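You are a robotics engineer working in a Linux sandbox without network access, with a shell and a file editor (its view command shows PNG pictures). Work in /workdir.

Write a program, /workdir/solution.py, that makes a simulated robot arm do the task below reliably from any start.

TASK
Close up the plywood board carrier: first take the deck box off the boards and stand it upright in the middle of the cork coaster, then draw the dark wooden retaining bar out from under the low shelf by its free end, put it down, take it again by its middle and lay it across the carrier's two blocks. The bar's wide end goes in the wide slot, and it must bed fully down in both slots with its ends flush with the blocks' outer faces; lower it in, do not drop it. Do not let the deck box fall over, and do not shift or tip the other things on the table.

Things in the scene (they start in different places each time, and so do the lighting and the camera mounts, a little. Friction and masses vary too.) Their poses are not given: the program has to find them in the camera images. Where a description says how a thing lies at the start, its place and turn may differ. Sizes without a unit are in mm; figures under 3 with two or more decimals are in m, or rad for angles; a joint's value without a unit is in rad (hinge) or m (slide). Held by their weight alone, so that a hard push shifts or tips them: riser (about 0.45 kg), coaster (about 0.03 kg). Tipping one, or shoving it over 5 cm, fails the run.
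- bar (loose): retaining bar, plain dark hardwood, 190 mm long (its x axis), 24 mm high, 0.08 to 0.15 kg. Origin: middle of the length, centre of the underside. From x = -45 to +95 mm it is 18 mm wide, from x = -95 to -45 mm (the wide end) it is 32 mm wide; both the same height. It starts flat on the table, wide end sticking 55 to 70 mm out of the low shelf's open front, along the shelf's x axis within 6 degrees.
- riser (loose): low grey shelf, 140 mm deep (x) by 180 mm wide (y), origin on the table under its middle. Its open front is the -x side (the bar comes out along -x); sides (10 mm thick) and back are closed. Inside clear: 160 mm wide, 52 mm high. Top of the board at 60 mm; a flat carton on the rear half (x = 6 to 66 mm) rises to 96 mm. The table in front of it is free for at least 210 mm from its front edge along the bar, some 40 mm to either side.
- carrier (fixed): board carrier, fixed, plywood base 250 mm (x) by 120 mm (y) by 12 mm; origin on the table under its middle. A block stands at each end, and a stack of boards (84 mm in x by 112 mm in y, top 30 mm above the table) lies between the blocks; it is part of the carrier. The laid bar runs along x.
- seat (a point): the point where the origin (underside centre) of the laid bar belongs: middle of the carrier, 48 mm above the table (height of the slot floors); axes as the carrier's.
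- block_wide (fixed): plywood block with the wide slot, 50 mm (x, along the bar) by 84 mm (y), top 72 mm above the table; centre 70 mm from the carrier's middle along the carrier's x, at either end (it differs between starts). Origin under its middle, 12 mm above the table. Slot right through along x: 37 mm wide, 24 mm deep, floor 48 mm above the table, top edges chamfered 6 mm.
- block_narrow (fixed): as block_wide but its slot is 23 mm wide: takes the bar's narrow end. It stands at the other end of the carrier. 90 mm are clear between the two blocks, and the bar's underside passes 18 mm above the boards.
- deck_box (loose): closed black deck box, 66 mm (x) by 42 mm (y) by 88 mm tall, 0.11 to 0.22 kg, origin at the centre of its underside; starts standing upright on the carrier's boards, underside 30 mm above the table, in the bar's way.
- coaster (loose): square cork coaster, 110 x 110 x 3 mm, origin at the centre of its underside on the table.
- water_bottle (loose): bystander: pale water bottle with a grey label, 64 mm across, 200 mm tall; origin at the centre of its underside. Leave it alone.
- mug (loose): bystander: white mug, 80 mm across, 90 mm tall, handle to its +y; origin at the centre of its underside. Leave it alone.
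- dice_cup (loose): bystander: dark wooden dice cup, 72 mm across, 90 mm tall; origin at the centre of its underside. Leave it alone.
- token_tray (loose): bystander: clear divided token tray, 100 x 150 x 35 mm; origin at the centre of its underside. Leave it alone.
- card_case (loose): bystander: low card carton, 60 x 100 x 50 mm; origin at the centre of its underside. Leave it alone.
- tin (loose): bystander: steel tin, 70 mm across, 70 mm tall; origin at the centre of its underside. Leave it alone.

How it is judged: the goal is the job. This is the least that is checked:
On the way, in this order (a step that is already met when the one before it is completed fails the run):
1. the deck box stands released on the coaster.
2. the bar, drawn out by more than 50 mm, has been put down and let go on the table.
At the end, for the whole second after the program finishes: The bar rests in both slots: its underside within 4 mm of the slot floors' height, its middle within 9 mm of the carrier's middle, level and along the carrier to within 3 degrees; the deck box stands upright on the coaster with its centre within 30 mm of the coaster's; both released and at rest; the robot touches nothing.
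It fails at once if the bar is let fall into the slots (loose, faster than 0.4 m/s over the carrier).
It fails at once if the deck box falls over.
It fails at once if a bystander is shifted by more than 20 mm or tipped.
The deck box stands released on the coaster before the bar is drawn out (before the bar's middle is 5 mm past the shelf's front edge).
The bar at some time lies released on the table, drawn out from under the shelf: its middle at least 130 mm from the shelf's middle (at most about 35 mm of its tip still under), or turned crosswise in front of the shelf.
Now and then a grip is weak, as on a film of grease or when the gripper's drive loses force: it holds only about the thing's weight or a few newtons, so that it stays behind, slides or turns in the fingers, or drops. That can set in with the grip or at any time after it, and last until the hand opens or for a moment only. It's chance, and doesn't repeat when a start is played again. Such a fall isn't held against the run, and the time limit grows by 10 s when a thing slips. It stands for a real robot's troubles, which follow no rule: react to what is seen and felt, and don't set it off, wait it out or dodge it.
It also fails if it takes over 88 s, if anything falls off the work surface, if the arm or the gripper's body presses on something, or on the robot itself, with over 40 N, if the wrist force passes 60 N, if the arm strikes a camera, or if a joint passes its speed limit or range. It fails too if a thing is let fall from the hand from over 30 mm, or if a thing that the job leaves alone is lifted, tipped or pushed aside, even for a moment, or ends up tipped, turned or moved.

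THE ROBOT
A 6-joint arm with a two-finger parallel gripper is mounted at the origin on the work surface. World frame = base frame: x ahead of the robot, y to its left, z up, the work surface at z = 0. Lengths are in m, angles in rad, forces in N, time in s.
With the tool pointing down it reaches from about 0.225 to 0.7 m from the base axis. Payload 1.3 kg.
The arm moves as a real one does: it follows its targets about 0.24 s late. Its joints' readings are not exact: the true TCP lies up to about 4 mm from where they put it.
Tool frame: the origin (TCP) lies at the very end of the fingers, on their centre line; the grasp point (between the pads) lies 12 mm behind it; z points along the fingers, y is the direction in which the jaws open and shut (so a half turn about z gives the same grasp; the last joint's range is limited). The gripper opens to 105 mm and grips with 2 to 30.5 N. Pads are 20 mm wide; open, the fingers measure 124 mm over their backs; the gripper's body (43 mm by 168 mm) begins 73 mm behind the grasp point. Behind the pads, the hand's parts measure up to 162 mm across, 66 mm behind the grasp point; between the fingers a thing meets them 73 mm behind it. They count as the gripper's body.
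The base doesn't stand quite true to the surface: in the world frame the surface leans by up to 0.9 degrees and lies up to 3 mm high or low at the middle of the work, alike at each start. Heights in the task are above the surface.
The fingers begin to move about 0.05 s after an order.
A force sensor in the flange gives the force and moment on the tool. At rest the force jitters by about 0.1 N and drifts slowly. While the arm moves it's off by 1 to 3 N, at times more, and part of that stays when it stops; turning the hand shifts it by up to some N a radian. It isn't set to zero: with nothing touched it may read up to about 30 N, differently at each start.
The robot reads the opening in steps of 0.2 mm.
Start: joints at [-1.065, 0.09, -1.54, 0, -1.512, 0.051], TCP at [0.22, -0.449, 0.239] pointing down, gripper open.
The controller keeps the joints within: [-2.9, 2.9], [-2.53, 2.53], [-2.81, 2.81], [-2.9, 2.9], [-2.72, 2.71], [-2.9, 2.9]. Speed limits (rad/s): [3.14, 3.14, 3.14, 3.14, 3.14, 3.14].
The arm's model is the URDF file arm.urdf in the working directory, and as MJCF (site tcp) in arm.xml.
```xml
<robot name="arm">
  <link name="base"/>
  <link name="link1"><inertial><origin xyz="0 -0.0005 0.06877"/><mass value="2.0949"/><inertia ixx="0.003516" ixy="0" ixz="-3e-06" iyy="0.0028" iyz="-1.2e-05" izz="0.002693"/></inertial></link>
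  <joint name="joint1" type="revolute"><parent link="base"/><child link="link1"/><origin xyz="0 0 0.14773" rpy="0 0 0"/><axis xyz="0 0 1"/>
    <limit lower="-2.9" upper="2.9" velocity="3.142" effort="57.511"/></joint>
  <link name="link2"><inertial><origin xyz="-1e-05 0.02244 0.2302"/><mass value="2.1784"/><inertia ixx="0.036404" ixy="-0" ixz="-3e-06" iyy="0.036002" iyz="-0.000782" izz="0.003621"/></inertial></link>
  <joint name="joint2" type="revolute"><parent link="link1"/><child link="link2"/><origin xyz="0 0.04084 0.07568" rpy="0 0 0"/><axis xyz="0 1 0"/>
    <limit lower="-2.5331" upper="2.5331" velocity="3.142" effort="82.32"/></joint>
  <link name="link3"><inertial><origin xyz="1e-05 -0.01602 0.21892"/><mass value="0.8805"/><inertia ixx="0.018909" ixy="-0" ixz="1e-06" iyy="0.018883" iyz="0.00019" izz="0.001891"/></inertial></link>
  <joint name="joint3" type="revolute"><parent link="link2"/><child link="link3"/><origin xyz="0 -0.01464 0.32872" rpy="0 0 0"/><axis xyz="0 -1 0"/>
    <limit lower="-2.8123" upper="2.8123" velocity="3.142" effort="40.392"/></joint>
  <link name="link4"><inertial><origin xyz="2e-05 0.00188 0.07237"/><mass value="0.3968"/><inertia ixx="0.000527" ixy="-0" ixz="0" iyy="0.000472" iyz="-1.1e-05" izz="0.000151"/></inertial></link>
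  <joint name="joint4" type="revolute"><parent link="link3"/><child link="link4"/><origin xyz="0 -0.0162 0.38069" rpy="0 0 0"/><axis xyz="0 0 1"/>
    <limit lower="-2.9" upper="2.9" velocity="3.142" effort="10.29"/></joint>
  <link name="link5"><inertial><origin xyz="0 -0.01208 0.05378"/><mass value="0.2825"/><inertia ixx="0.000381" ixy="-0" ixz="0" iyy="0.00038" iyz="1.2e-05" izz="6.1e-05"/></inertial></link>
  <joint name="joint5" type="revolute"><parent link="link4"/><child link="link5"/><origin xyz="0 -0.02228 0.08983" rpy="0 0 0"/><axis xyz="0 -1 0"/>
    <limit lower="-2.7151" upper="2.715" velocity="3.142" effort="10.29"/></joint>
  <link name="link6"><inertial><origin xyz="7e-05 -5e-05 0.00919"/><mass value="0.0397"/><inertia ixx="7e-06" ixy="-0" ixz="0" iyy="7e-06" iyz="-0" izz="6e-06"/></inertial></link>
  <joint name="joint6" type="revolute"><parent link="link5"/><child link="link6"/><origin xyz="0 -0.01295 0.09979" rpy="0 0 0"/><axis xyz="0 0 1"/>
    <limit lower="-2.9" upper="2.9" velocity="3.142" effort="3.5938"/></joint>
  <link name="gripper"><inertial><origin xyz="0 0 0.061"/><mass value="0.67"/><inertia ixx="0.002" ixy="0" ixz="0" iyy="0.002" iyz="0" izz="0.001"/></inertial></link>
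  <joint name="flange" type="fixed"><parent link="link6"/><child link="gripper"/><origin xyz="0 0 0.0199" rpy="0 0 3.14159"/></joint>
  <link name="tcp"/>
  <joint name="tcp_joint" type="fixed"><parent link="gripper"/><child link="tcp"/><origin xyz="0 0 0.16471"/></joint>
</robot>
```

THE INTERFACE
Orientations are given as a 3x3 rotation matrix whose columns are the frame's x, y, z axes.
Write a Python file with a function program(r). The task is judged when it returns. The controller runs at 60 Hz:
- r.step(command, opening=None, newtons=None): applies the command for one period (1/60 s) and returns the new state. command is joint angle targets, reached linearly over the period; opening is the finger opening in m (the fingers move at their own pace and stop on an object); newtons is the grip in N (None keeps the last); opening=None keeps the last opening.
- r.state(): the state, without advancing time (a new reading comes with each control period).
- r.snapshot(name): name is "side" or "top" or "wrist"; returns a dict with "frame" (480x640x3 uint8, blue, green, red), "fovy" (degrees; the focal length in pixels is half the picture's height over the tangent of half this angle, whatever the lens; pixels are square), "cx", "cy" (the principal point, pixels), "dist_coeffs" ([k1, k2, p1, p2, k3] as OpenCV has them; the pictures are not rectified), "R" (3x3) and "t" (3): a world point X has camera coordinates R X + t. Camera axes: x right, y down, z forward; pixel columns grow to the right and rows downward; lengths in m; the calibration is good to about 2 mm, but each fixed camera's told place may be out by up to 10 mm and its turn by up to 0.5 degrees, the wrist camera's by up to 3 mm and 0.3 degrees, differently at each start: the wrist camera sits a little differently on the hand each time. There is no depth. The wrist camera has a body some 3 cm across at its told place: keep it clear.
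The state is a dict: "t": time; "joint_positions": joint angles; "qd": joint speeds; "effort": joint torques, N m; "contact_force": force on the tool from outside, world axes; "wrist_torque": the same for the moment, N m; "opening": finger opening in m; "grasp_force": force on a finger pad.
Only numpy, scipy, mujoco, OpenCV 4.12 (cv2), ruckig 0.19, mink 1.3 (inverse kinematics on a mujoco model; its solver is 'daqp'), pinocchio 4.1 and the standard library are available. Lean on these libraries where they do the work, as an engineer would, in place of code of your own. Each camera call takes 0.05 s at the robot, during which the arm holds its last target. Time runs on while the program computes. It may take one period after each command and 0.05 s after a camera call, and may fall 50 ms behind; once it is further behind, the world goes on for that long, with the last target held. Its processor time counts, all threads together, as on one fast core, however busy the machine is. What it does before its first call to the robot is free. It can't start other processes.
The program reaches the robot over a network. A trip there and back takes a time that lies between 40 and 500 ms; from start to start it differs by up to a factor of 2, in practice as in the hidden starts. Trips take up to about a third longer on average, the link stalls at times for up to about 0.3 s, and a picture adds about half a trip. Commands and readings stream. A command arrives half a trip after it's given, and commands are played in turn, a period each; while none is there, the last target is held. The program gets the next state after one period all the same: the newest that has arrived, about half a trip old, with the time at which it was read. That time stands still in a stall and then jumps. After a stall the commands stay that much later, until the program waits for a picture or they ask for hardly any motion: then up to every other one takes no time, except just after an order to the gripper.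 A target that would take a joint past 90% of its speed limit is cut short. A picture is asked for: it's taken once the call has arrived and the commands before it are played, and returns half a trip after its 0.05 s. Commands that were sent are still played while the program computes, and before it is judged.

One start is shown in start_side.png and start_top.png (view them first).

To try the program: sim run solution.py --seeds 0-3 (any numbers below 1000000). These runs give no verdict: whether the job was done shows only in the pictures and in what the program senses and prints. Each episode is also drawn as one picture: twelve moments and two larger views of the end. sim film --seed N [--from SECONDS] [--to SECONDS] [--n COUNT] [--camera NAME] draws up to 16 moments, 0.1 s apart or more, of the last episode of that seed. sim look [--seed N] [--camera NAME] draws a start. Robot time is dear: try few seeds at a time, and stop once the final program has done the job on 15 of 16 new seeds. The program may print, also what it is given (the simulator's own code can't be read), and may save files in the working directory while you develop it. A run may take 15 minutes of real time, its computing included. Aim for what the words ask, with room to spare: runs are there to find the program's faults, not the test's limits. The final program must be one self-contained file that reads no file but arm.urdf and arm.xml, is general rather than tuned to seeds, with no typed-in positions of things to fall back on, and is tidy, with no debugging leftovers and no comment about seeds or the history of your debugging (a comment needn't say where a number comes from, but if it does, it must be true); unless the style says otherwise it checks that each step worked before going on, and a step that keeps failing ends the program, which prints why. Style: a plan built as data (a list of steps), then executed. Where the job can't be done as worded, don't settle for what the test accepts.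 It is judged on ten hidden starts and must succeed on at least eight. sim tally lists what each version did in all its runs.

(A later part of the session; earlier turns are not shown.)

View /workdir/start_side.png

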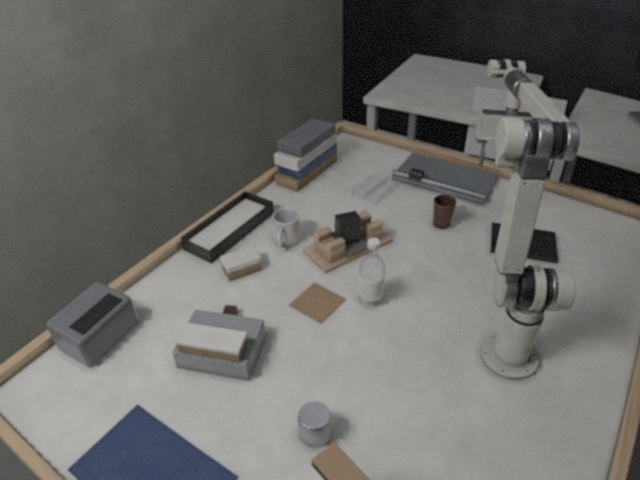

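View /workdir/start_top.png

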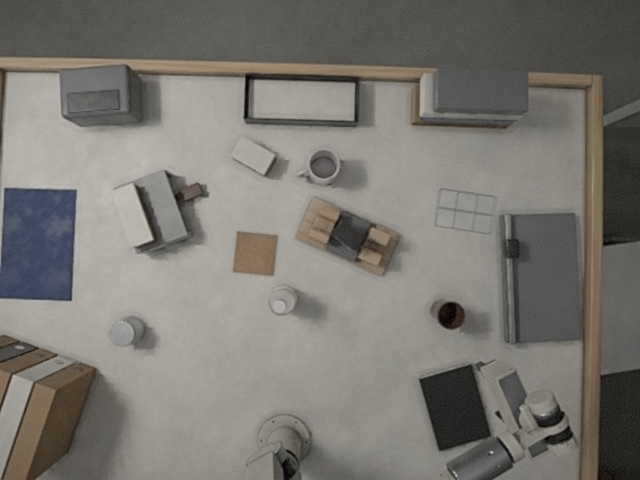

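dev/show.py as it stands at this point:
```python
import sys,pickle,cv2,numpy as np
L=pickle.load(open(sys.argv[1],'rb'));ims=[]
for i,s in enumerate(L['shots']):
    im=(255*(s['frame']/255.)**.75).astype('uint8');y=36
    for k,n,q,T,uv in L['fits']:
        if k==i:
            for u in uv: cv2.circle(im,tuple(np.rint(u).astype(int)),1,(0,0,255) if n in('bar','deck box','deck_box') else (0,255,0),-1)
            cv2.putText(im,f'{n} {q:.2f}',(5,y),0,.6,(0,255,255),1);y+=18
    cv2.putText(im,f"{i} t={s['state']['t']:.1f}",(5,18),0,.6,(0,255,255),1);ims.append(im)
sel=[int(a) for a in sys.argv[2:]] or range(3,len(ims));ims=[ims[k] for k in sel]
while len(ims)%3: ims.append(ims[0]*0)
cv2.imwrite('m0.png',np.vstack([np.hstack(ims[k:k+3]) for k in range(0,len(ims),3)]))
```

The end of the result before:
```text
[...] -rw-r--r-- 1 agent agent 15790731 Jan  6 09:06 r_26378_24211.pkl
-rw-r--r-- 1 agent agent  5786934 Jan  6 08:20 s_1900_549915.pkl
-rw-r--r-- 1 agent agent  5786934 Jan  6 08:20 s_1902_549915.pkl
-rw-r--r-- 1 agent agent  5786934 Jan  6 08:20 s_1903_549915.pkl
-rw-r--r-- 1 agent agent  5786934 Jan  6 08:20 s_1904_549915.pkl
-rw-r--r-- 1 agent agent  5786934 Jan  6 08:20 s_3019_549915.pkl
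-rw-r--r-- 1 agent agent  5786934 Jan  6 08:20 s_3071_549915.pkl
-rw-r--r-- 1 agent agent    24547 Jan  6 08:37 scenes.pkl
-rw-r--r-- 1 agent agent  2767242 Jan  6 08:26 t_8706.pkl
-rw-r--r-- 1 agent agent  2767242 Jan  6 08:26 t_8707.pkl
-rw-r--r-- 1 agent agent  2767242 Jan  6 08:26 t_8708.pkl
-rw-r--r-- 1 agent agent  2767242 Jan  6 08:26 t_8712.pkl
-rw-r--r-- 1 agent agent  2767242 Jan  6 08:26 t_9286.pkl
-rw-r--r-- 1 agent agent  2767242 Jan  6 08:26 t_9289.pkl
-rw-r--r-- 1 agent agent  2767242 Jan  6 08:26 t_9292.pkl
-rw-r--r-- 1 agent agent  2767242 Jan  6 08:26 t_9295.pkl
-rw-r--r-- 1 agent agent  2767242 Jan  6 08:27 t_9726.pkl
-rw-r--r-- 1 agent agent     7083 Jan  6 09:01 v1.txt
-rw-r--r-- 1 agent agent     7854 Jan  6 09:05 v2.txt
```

```bash
cd /workdir && sed -n 1015,1200p solution.py; cp solution.py dev/v2.py; cat data/out_109*.txt | grep -v ': done' | cut -c1-200 | head -150
```

```bash
cd /workdir && python dev/show.py data/r_26370_24213.pkl 4 5 6 9 10 11; sim tally | tail -30
```

View /workdir/m0.png

```text
    def plan_draw(self, grasp, effort):
        """Two straight legs that bring the bar wholly out to a place where the hand can take its middle.
        Returns (cost, least clearance, corners)."""
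        bar, space, shelf = self.things["bar"], self.space("bar"), Space({"shelf": self.things["shelf"]})
        start = hand_pose(bar @ grasp.hand)
        wood = load_body("bar", inv(grasp.hand) @ pose(z=-5 * MM))
        body = np.vstack([hand_body(grasp.opening), wood])
        regrasps = [(hand_pose(inv(grasp.hand) @ g.hand), hand_body(g.opening), cost) for g, cost in
                    zip(MIDDLE_GRASPS, self.grasp_costs("bar", MIDDLE_GRASPS, self.things["carrier"] @ SEAT)[1])]

        def corners(legs):
            out, aside, turn = np.cumsum(legs.T.reshape(-1, 2, 3), axis=1).transpose(2, 0, 1)
            moves = np.dstack([np.dstack([-out, aside]) @ bar[:2, :2].T, 0 * out, turn])
            return start + np.concatenate([0 * moves[:, :1], moves], axis=1)

        def regrasp_cost(ends, offset, hand, cost):
            ahead = np.c_[np.cos(ends[:, 3]), np.sin(ends[:, 3])]
            hands = np.c_[ends[:, :2] + offset[0] * ahead, ends[:, 2], wrap(ends[:, 3] + offset[3])]
            return crowding(space.gaps(hands, hand)) + overreach(hands) + cost

        def cost(legs):
            ways = corners(legs)
            paths, steps = polyline(ways, 10), np.diff(ways, axis=1)
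            gaps = space.gaps(paths, body)
            return (crowding(gaps.min(1)) + crowding(gaps).mean(1) + overreach(paths).max(1)
                    + 0.5 * crowding(shelf.sideways(ways[:, -1], wood).min(1)[:, :1])
                    + np.min([regrasp_cost(ways[:, -1], *regrasp) for regrasp in regrasps], axis=0)
                    + (norm(steps[..., :2], axis=2) + 0.15 * abs(steps[..., 3])).sum(1) + grasp.cost)

        straight = np.array([(self.under_shelf() + 20 * MM) / 2, 0, 0] * 2).clip([0.03, 0, 0] * 2, 0.1)
        bounds = [(0.025, 0.12), (-0.12, 0.12), (-0.8, 0.8), (-0.04, 0.16), (-0.18, 0.18), (-1.0, 1.0)]
        result = differential_evolution(cost, bounds, x0=straight, popsize=10 * effort, maxiter=60, tol=0.02,
                                        rng=effort, polish=False, vectorized=True, updating="deferred")
        way = corners(result.x)[0]
        return result.fun, space.gaps(polyline(way, 20), body).min(), way

    def take_bar_end(self):
        plans = []
        for grasp, effort in ((END_GRASPS[0], 1), (END_GRASPS[0], 3), (END_GRASPS[1], 2)):
            plans.append((*self.plan_draw(grasp, effort), grasp))
            if plans[-1][1] > ROOMY / 2 and overreach(plans[-1][2][1:]).max() < 1:
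                break
        _, clearance, self.draw_path, grasp = min(plans, key=lambda plan: plan[0])
        if clearance < TIGHT:
            raise Failed("there is no clear way to draw the bar out")
        self.take("bar", grasp)

    def draw_bar(self):
        z = self.arm.at[2]
        for corner in self.draw_path:
            self.check_grip_is_firm()
            if self.arm.press(raised(corner, z + DRAW_LIFT), 0.13, 8.0):
                raise Failed("the bar caught on something")
        self.set_down(raised(self.arm.at, z))

    def choose_middle_grasp(self):
        hands, costs, _ = self.grasp_costs("bar", MIDDLE_GRASPS, self.things["bar"])
        costs += self.grasp_costs("bar", MIDDLE_GRASPS, self.things["carrier"] @ SEAT)[1]
        return hands[costs.argmin()], MIDDLE_GRASPS[costs.argmin()]

    def check_bar_is_out(self):
        self.hover(self.choose_middle_grasp()[0], 0.13)
        self.measure_bar(self.arm.look(), [self.things["shelf"][2, 3]])
        if not self.bar_is_out():
            raise Failed("the bar is still under the shelf")

    def find_bar(self):
        self.arm.set_opening(Arm.WIDE_OPEN)
        view = self.view_from(self.things["bar"], 0.24)
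        self.measure_bar(view, self.things["carrier"][2, 3] + np.array([0, 12, 30, 48, 72]) * MM)

    def take_bar_middle(self):
        self.take("bar", self.choose_middle_grasp()[1])

    def lay_bar(self):
        """Over the slots, see the bar and the carrier in one picture; line them up, and lower the bar in."""
        self.travel(hand_pose(self.things["carrier"] @ SEAT @ pose(z=0.04) @ self.grasp.hand))
        view, _ = self.check_load()
        self.things["carrier"] = trusted(fit(view, CARRIER, self.things["carrier"], 6 * MM, turns(-1, 2, 1), RESTING,
                                             [(BAR, view.hand @ self.in_hand)]), "carrier", 0.3)
        self.set_down(hand_pose(self.things["carrier"] @ SEAT @ inv(pose(*hand_pose(self.in_hand)))))

    def check_bar_is_laid(self):
        """The bar's height is known from where it was felt to rest; its place along the slots from a picture."""
        proud = (self.things["bar"] - self.things["carrier"] @ SEAT)[2, 3]
        self.arm.line(raised(self.arm.at, 0.1), 0.2)
        self.arm.set_opening(Arm.WIDE_OPEN)
        self.arm.line(raised(self.arm.at, 0.17), 0.3)
        view = self.arm.look()
        carrier = trusted(fit(view, CARRIER, self.things["carrier"], 6 * MM, turns(0, 1, 1), RESTING,
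                              self.occluders("bar")), "carrier", 0.35)
        self.things["carrier"] = carrier
        seated = fit(view, BAR, carrier @ SEAT, 0.012, turns(-1, 2, 1), SLIDING, self.occluders("carrier"))
        self.things["bar"] = trusted(seated, "seated bar")
        along, across = (inv(carrier) @ seated.pose)[:2, 3]
        report = f"the bar lies {along / MM:+.1f} mm along, {across / MM:+.1f} across, {proud / MM:+.1f} over its seat"
        if max(abs(along), abs(across)) > 4 * MM or proud > 7 * MM:
            raise Failed(report)
        print(report)


# ------------------------------------------------------------------------------------------------ the plan

class Step(NamedTuple):
    action: Callable
    retry_from: Callable                    # the step to go back to when this one fails
    only_on_retry: bool = False
    unless: Callable = lambda job: False    # when the step has nothing left to do


PLAN = [
    Step(Job.survey, retry_from=Job.survey),
    Step(Job.measure_coaster, retry_from=Job.measure_coaster),
    Step(Job.measure_carrier, retry_from=Job.measure_carrier),

    Step(Job.find_deck_box, retry_from=Job.find_deck_box, only_on_retry=True),
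    Step(Job.take_deck_box, retry_from=Job.find_deck_box),
    Step(Job.try_grip, retry_from=Job.find_deck_box),
    Step(Job.stand_deck_box, retry_from=Job.find_deck_box),
    Step(Job.check_deck_box, retry_from=Job.find_deck_box),

    Step(Job.measure_shelf_and_bar, retry_from=Job.measure_shelf_and_bar),
    Step(Job.take_bar_end, retry_from=Job.measure_shelf_and_bar, unless=Job.bar_is_out),
    Step(Job.draw_bar, retry_from=Job.measure_shelf_and_bar, unless=Job.bar_is_out),
    Step(Job.check_bar_is_out, retry_from=Job.measure_shelf_and_bar),

    Step(Job.find_bar, retry_from=Job.find_bar, only_on_retry=True),
    Step(Job.take_bar_middle, retry_from=Job.find_bar),
    Step(Job.try_grip, retry_from=Job.find_bar),
    Step(Job.lay_bar, retry_from=Job.find_bar),
    Step(Job.check_bar_is_laid, retry_from=Job.find_bar),
]
ATTEMPTS = 4


def program(r):
    job, failures, index, retrying = Job(r), Counter(), 0, False
    while index < len(PLAN):
        step = PLAN[index]
        name = step.action.__name__.replace("_", " ")
        try:
            if retrying:
                job.back_off()
            if (retrying or not step.only_on_retry) and not step.unless(job):
                step.action(job)
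                print(f"{job.arm.state['t']:5.1f} s  {name}: done")
            index, retrying = index + 1, False
        except Failed as reason:
            print(f"{job.arm.state['t']:5.1f} s  {name}: {reason}")
            failures[index] += 1
            if failures[index] == ATTEMPTS:
                print(f"giving up: '{name}' failed {ATTEMPTS} times, last because {reason}")
                with suppress(Failed):
                    job.back_off()
                return
            index, retrying = [s.action for s in PLAN].index(step.retry_from), True
seed 109: ran (42.6 s, 3.76 s of it while the program computed)
  peaks (forces smoothed over 0.04 s; joint_speed as a share of its limit): {'wrist_N': 13.63, 'joint_speed': 0.57}
  printed:
            fit gripper 0.60 [ 0.4 -2.7  1.2] yaw 0.0 tilt 0.0
    carrier 0.89 0.44,-0.28; coaster 0.94 0.40,0.10; shelf 0.62 0.51,0.42; bar 0.96 0.55,0.33; dice_cup 0.74 0.43,-0.47; mug 0.92 0.75,-0.05; bottle 0.77 0.43,-0.02; tin 0.49 0.29,0.32; card_case 0.77
            fit coaster 0.94 [407.3 117.8  -0.8] yaw 6.3 tilt 0.0
            fit deck box 0.80 [ 439.3 -268.1   29.4] yaw 112.6 tilt 0.2
            fit carrier 0.70 [ 445.5 -262.1   -0.7] yaw 90.7 tilt 0.3
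            fit deck box 0.80 [ 439.2 -268.    29.4] yaw 112.4 tilt 0.2
            fit deck_box 0.88 [ 430.9 -248.8   50.1] yaw 112.4 tilt 12.7
            in hand moved 24.2 [-20.7   0.1 -43.8] yaw -180.0 tilt 12.6
     12.1 s  try grip: the deck_box has moved 24 mm in the fingers
            press True z 79.6 goal 44.4 [-1.5  0.8  5.9]
            fit upright deck box 0.93 [ 440.9 -268.1   27.1] yaw 112.3 tilt 0.0
            fit deck box 0.96 [ 440.3 -267.5   27.1] yaw 112.4 tilt 0.0
            fit deck_box 0.80 [ 432.6 -249.5   50. ] yaw 112.3 tilt 12.0
            in hand moved 24.4 [-19.6   0.2 -41.5] yaw 179.9 tilt 12.0
     21.2 s  try grip: the deck_box has moved 24 mm in the fingers
            press True z 77.1 goal 42.1 [-0.5 -0.2  3.6]
            fit upright deck box 0.89 [ 441.9 -267.9   27.4] yaw 112.7 tilt 0.0
            fit deck box 0.93 [ 441.3 -267.5   27.4] yaw 112.9 tilt 0.0
            fit deck_box 0.85 [ 433.7 -250.4   34.2] yaw 112.9 tilt 10.9
            in hand moved 24.0 [-18.8  -0.  -57.9] yaw -180.0 tilt 10.9
     30.7 s  try grip: the grip went slack
            press True z 92.2 goal 42.4 [-1.7  0.3  5.8]
            fit upright deck box 0.93 [ 444.7 -268.1   27.5] yaw 112.9 tilt 0.0
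            fit deck box 0.95 [ 444.1 -267.5   27.5] yaw 113.0 tilt 0.0
            fit deck_box 0.87 [ 436.  -249.5   50.2] yaw 112.9 tilt 12.0
            in hand moved 24.2 [-19.6   0.  -41.8] yaw 179.9 tilt 12.0
     39.0 s  try grip: the deck_box has moved 24 mm in the fingers
    giving up: 'try grip' failed 4 times, last because the deck_box has moved 24 mm in the fingers
            press True z 78.0 goal 42.5 [-0.8  0.5  5. ]
    WEAK [[29.6, 30.4, 7.3]]
    log data/r_26378_24211.pkl
seed 111: ran (45.13 s, 2.96 s of it while the program computed)
  peaks (forces smoothed over 0.04 s; joint_speed as a share of its limit): {'wrist_N': 8.0, 'joint_speed': 0.54}
  printed:
            fit gripper 0.62 [-1.3 -0.8  0.2] yaw 0.0 tilt 0.0
    carrier 0.91 0.46,-0.31; coaster 0.94 0.47,0.20; shelf 0.61 0.59,0.37; bar 0.97 0.64,0.29; dice_cup 0.72 0.35,-0.40; mug 0.87 0.75,-0.07; bottle 0.72 0.37,0.03; tin 0.59 0.32,0.39; card_case 0.74 
            fit coaster 0.93 [469.1 218.    0.5] yaw 80.7 tilt 0.0
            fit deck box 0.84 [ 447.3 -305.5   30. ] yaw 123.3 tilt 0.1
            fit carrier 0.64 [ 462.4 -303.4    0. ] yaw 100.2 tilt 0.1
            fit deck box 0.90 [ 446.7 -305.1   30. ] yaw 123.1 tilt 0.1
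            fit deck_box 0.67 [ 446.3 -303.8   42.2] yaw 123.1 tilt 0.5
            in hand moved 3.3 [ -1.1   0.7 -52.2] yaw -179.9 tilt 0.6
            press True z 52.1 goal 45.5 [-0.6 -0.6  3.4]
            fit deck box 0.97 [470.2 219.7   1.3] yaw 120.4 tilt 0.0
            fit shelf 0.60 [591.6 387.2  -1. ] yaw 108.7 tilt 0.1
            fit bar 0.70 [617.3 360.2  -1. ] yaw 113.1 tilt 0.0
            draw cost 0.64 clear 24.8 cpu 0.47 [ -17.   -78.3    0.    -0.5  -14.  -172.2    0.    -2.4]
            press True z 6.5 goal 1.0 [-0.5 -0.4  5.7]
            fit bar 0.83 [609. 190.  -1.] yaw 111.1 tilt 0.0
            fit bar 0.86 [609.3 189.1  12.5] yaw 111.2 tilt 1.3
            in hand moved 3.1 [-9.3  0.3 -7.9] yaw -179.9 tilt 1.3
            fit bar 0.62 [ 462.8 -303.4   87.7] yaw 100.3 tilt 1.4
            in hand moved 0.6 [-9.3  0.2 -7.5] yaw -179.9 tilt 1.4
            fit carrier 0.63 [ 461.5 -303.3    1. ] yaw 100.0 tilt 0.2
            press True z 55.4 goal 48.5 [-0.9  0.7  3.8]
            fit carrier 0.67 [ 462.1 -303.7    0.8] yaw 100.0 tilt 0.4
            fit seated bar 0.74 [ 463.1 -303.7   48.8] yaw 100.1 tilt 0.4
    the bar lies -0.3 mm along, -1.3 across, -1.1 over its seat
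    WEAK []
    log data/r_26371_24212.pkl
seed 112: ran (40.43 s, 14.51 s of it while the program computed)
  peaks (forces smoothed over 0.04 s; joint_speed as a share of its limit): {'wrist_N': 8.36, 'joint_speed': 0.63}
  printed:
            fit gripper 0.53 [ 0.2 -1.8  0.7] yaw 0.0 tilt 0.0
    carrier 0.92 0.56,-0.13; coaster 0.96 0.33,0.28; shelf 0.56 0.66,0.29; bar 0.84 0.65,0.18; dice_cup 0.75 0.45,-0.44; mug 0.96 0.75,-0.04; bottle 0.67 0.41,0.09; tin 0.57 0.31,0.40; card_case 0.90 
            fit coaster 0.92 [332.8 270.2   0.1] yaw -0.7 tilt 0.0
            fit deck box 0.82 [ 575.9 -140.7   30.4] yaw -91.4 tilt 0.3
            fit carrier 0.65 [ 565.4 -140.8    0.2] yaw 104.9 tilt 0.5
            fit deck box 0.89 [ 575.7 -141.    30.4] yaw -91.4 tilt 0.3
            fit deck_box 0.73 [ 575.7 -139.8   41. ] yaw -91.4 tilt 0.7
            in hand moved 4.8 [ -1.5   0.6 -53.8] yaw -0.0 tilt 0.7
            press True z 52.7 goal 45.1 [-0.6 -0.5  3.4]
            fit deck box 0.97 [333.8 272.3   0.8] yaw -89.6 tilt 0.1
            fit shelf 0.72 [660.  277.8  -2.1] yaw 85.8 tilt 0.1
            fit bar 0.87 [657.  233.2  -2.1] yaw 83.0 tilt 0.0
            draw cost 2.20 clear 3.5 cpu 0.40 [ -84.9  -86.5    0.   -33.2  -88.1 -102.7    0.   -36.7]
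            draw cost 2.19 clear 3.5 cpu 1.78 [ -83.7  -96.2    0.   -17.7  -87.4 -106.6    0.   -35.4]
            draw cost 2.29 clear 3.5 cpu 0.86 [ -81.9 -103.3    0.   -23.8  -89.9 -108.5    0.   -33.2]
     21.3 s  take bar end: there is no clear way to draw the bar out
            fit shelf 0.73 [660.1 277.9  -2.2] yaw 85.8 tilt 0.1
            fit bar 0.78 [656.9 233.5  -2.2] yaw 83.2 tilt 0.0
            draw cost 2.19 clear 3.5 cpu 0.43 [ -87.9 -100.4    0.   -28.7  -91.4 -109.1    0.   -32.3]
            draw cost 2.20 clear 3.5 cpu 1.62 [ -91.5  -98.3    0.   -33.2  -97.  -106.5    0.   -33.9]
            draw cost 2.29 clear 3.5 cpu 1.01 [ -78.9  -97.     0.   -24.7  -88.7 -108.5    0.   -34.6]
     25.9 s  take bar end: there is no clear way to draw the bar out
            fit shelf 0.69 [660.2 277.9  -1.6] yaw 85.9 tilt 0.1
            fit bar 0.77 [657.1 233.5  -1.6] yaw 83.1 tilt 0.0
            draw cost 2.23 clear 3.5 cpu 0.29 [ -78.2  -73.5    0.   -21.4  -91.6 -105.3    0.   -35. ]
            draw cost 2.22 clear 3.5 cpu 1.67 [ -81.7  -91.3    0.   -24.4  -87.6 -106.2    0.   -34.8]
            draw cost 2.33 clear 3.5 cpu 1.01 [ -75.7  -94.9    0.    -7.3  -86.6 -102.3    0.   -37.7]
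     30.7 s  take bar end: there is no clear way to draw the bar out
            fit shelf 0.73 [660.1 277.9  -2. ] yaw 85.8 tilt 0.0
            fit bar 0.76 [657.  233.4  -2. ] yaw 83.1 tilt 0.0
            draw cost 2.20 clear 3.6 cpu 0.32 [ -67.7  -83.     0.   -28.8  -89.6 -109.     0.   -32.3]
            draw cost 2.19 clear 3.6 cpu 1.65 [ -93.9  -89.4    0.   -25.1  -96.4 -107.     0.   -34.4]
            draw cost 2.29 clear 3.6 cpu 0.89 [ -79.8  -96.6    0.   -18.8  -90.2 -107.5    0.   -33.8]
     35.6 s  take bar end: there is no clear way to draw the bar out
    giving up: 'take bar end' failed 4 times, last because there is no clear way to draw the bar out
    WEAK []
    log data/r_26378_24209.pkl
seed 113: ran (43.68 s, 3.17 s of it while the program computed)
  peaks (forces smoothed over 0.04 s; joint_speed as a share of its limit): {'wrist_N': 6.63, 'joint_speed': 0.53}
  printed:
            fit gripper 0.60 [ 2.1 -0.2  0.4] yaw -0.0 tilt 0.0
    carrier 0.89 0.60,-0.10; coaster 0.93 0.45,0.11; shelf 0.58 0.50,0.33; bar 0.94 0.50,0.23; dice_cup 0.78 0.46,-0.38; mug 0.79 0.73,-0.03; bottle 0.57 0.32,0.12; tin 0.54 0.33,0.32; card_case 0.77 
            fit coaster 0.94 [446.3 101.5   0. ] yaw 0.2 tilt 0.0
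            fit deck box 0.78 [ 572.4 -109.    29.6] yaw -100.6 tilt 0.1
            fit carrier 0.66 [ 591.3 -101.9   -0.5] yaw 95.2 tilt 0.1
            fit deck box 0.77 [ 571.9 -108.9   29.6] yaw -100.5 tilt 0.1
            fit deck_box 0.82 [ 571.8 -108.3   42.4] yaw -100.5 tilt 0.2
            in hand moved 2.0 [ -0.8   0.1 -51.7] yaw -0.0 tilt 0.2
            press True z 52.3 goal 45.0 [-1.  -0.7  3.6]
            fit deck box 0.97 [447.8 102.9   0.5] yaw -129.8 tilt 0.2
            fit shelf 0.70 [489.9 329.5  -2. ] yaw 104.2 tilt 0.0
            fit bar 0.86 [480. 287.  -2.] yaw 101.0 tilt 0.0
            draw cost 0.23 clear 24.1 cpu 0.53 [  77.9  -15.     0.     7.7  125.6 -125.8    0.    10.3]
            press True z 5.6 goal 1.0 [-1.1 -0.4  4.1]
            fit bar 0.85 [594.4 157.3  -2. ] yaw 111.5 tilt 0.0
            fit bar 0.90 [594.5 156.1  12.1] yaw 111.5 tilt 1.3
            in hand moved 2.9 [-9.1  0.  -7.5] yaw -180.0 tilt 1.3
            fit bar 0.83 [ 591.5 -103.    86.5] yaw 95.1 tilt 2.9
            in hand moved 3.6 [-8.3  0.1 -8.4] yaw 179.9 tilt 2.9
            fit carrier 0.66 [ 591.2 -102.5    0.7] yaw 95.1 tilt 0.3
            press True z 53.9 goal 49.1 [-1.4  0.7  3.6]
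            fit carrier 0.67 [ 591.5 -101.7   -0.2] yaw 95.1 tilt 0.3
            fit seated bar 0.81 [ 592.2 -101.5   47.8] yaw 95.3 tilt 0.3
    the bar lies +0.1 mm along, -1.0 across, -3.2 over its seat
    WEAK []
    log data/r_26370_24213.pkl
seed 109 drawn, picture: /workdir/pics/film_53_109.png
seed 111 drawn, picture: /workdir/pics/film_53_111.png
seed 112 drawn, picture: /workdir/pics/film_53_112.png
seed 113 drawn, picture: /workdir/pics/film_53_113.png
4 run
```

```text
version 1, dev/p0.py: 1 runs, on seeds 7; peak wrist force 0 N, highest fall 0 mm, largest shift of a thing to be left alone 0 mm
version 2, dev/p1.py: 6 runs, on seeds 2-7; peak wrist force 1 N, highest fall 0 mm, largest shift of a thing to be left alone 0 mm
version 3, dev/p0.py: 9 runs, on seeds 1,11,13,17,21,24,28,32,35; peak wrist force 0 N, highest fall 0 mm, largest shift of a thing to be left alone 0 mm
version 4, dev/rec.py: 1 runs, on seeds 0; peak wrist force 8 N, highest fall 12 mm, largest shift of a thing to be left alone 300 mm
version 5, dev/rec.py: 4 runs, on seeds 0-1,7,11; peak wrist force 7 N, highest fall 0 mm, largest shift of a thing to be left alone 0 mm
version 6, dev/rec.py: 6 runs, on seeds 1,40-44; peak wrist force 7 N, highest fall 0 mm, largest shift of a thing to be left alone 0 mm
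version 7, dev/inj1.py: 2 runs, on seeds 45-46; peak wrist force 8 N, highest fall 86 mm, largest shift of a thing to be left alone 0 mm
version 8, dev/inj2.py: 2 runs, on seeds 47-48; peak wrist force 12 N, highest fall 18 mm, largest shift of a thing to be left alone 0 mm
version 9, dev/inj1.py: 2 runs, on seeds 48-49; peak wrist force 7 N, highest fall 14 mm, largest shift of a thing to be left alone 0 mm
version 10, solution.py as it stands: 16 runs, on seeds 100-115; peak wrist force 24 N, highest fall 0 mm, largest shift of a thing to be left alone 0 mm
version 11, dev/rec.py: 4 runs, on seeds 109,111-113; peak wrist force 14 N, highest fall 0 mm, largest shift of a thing to be left alone 0 mm
```

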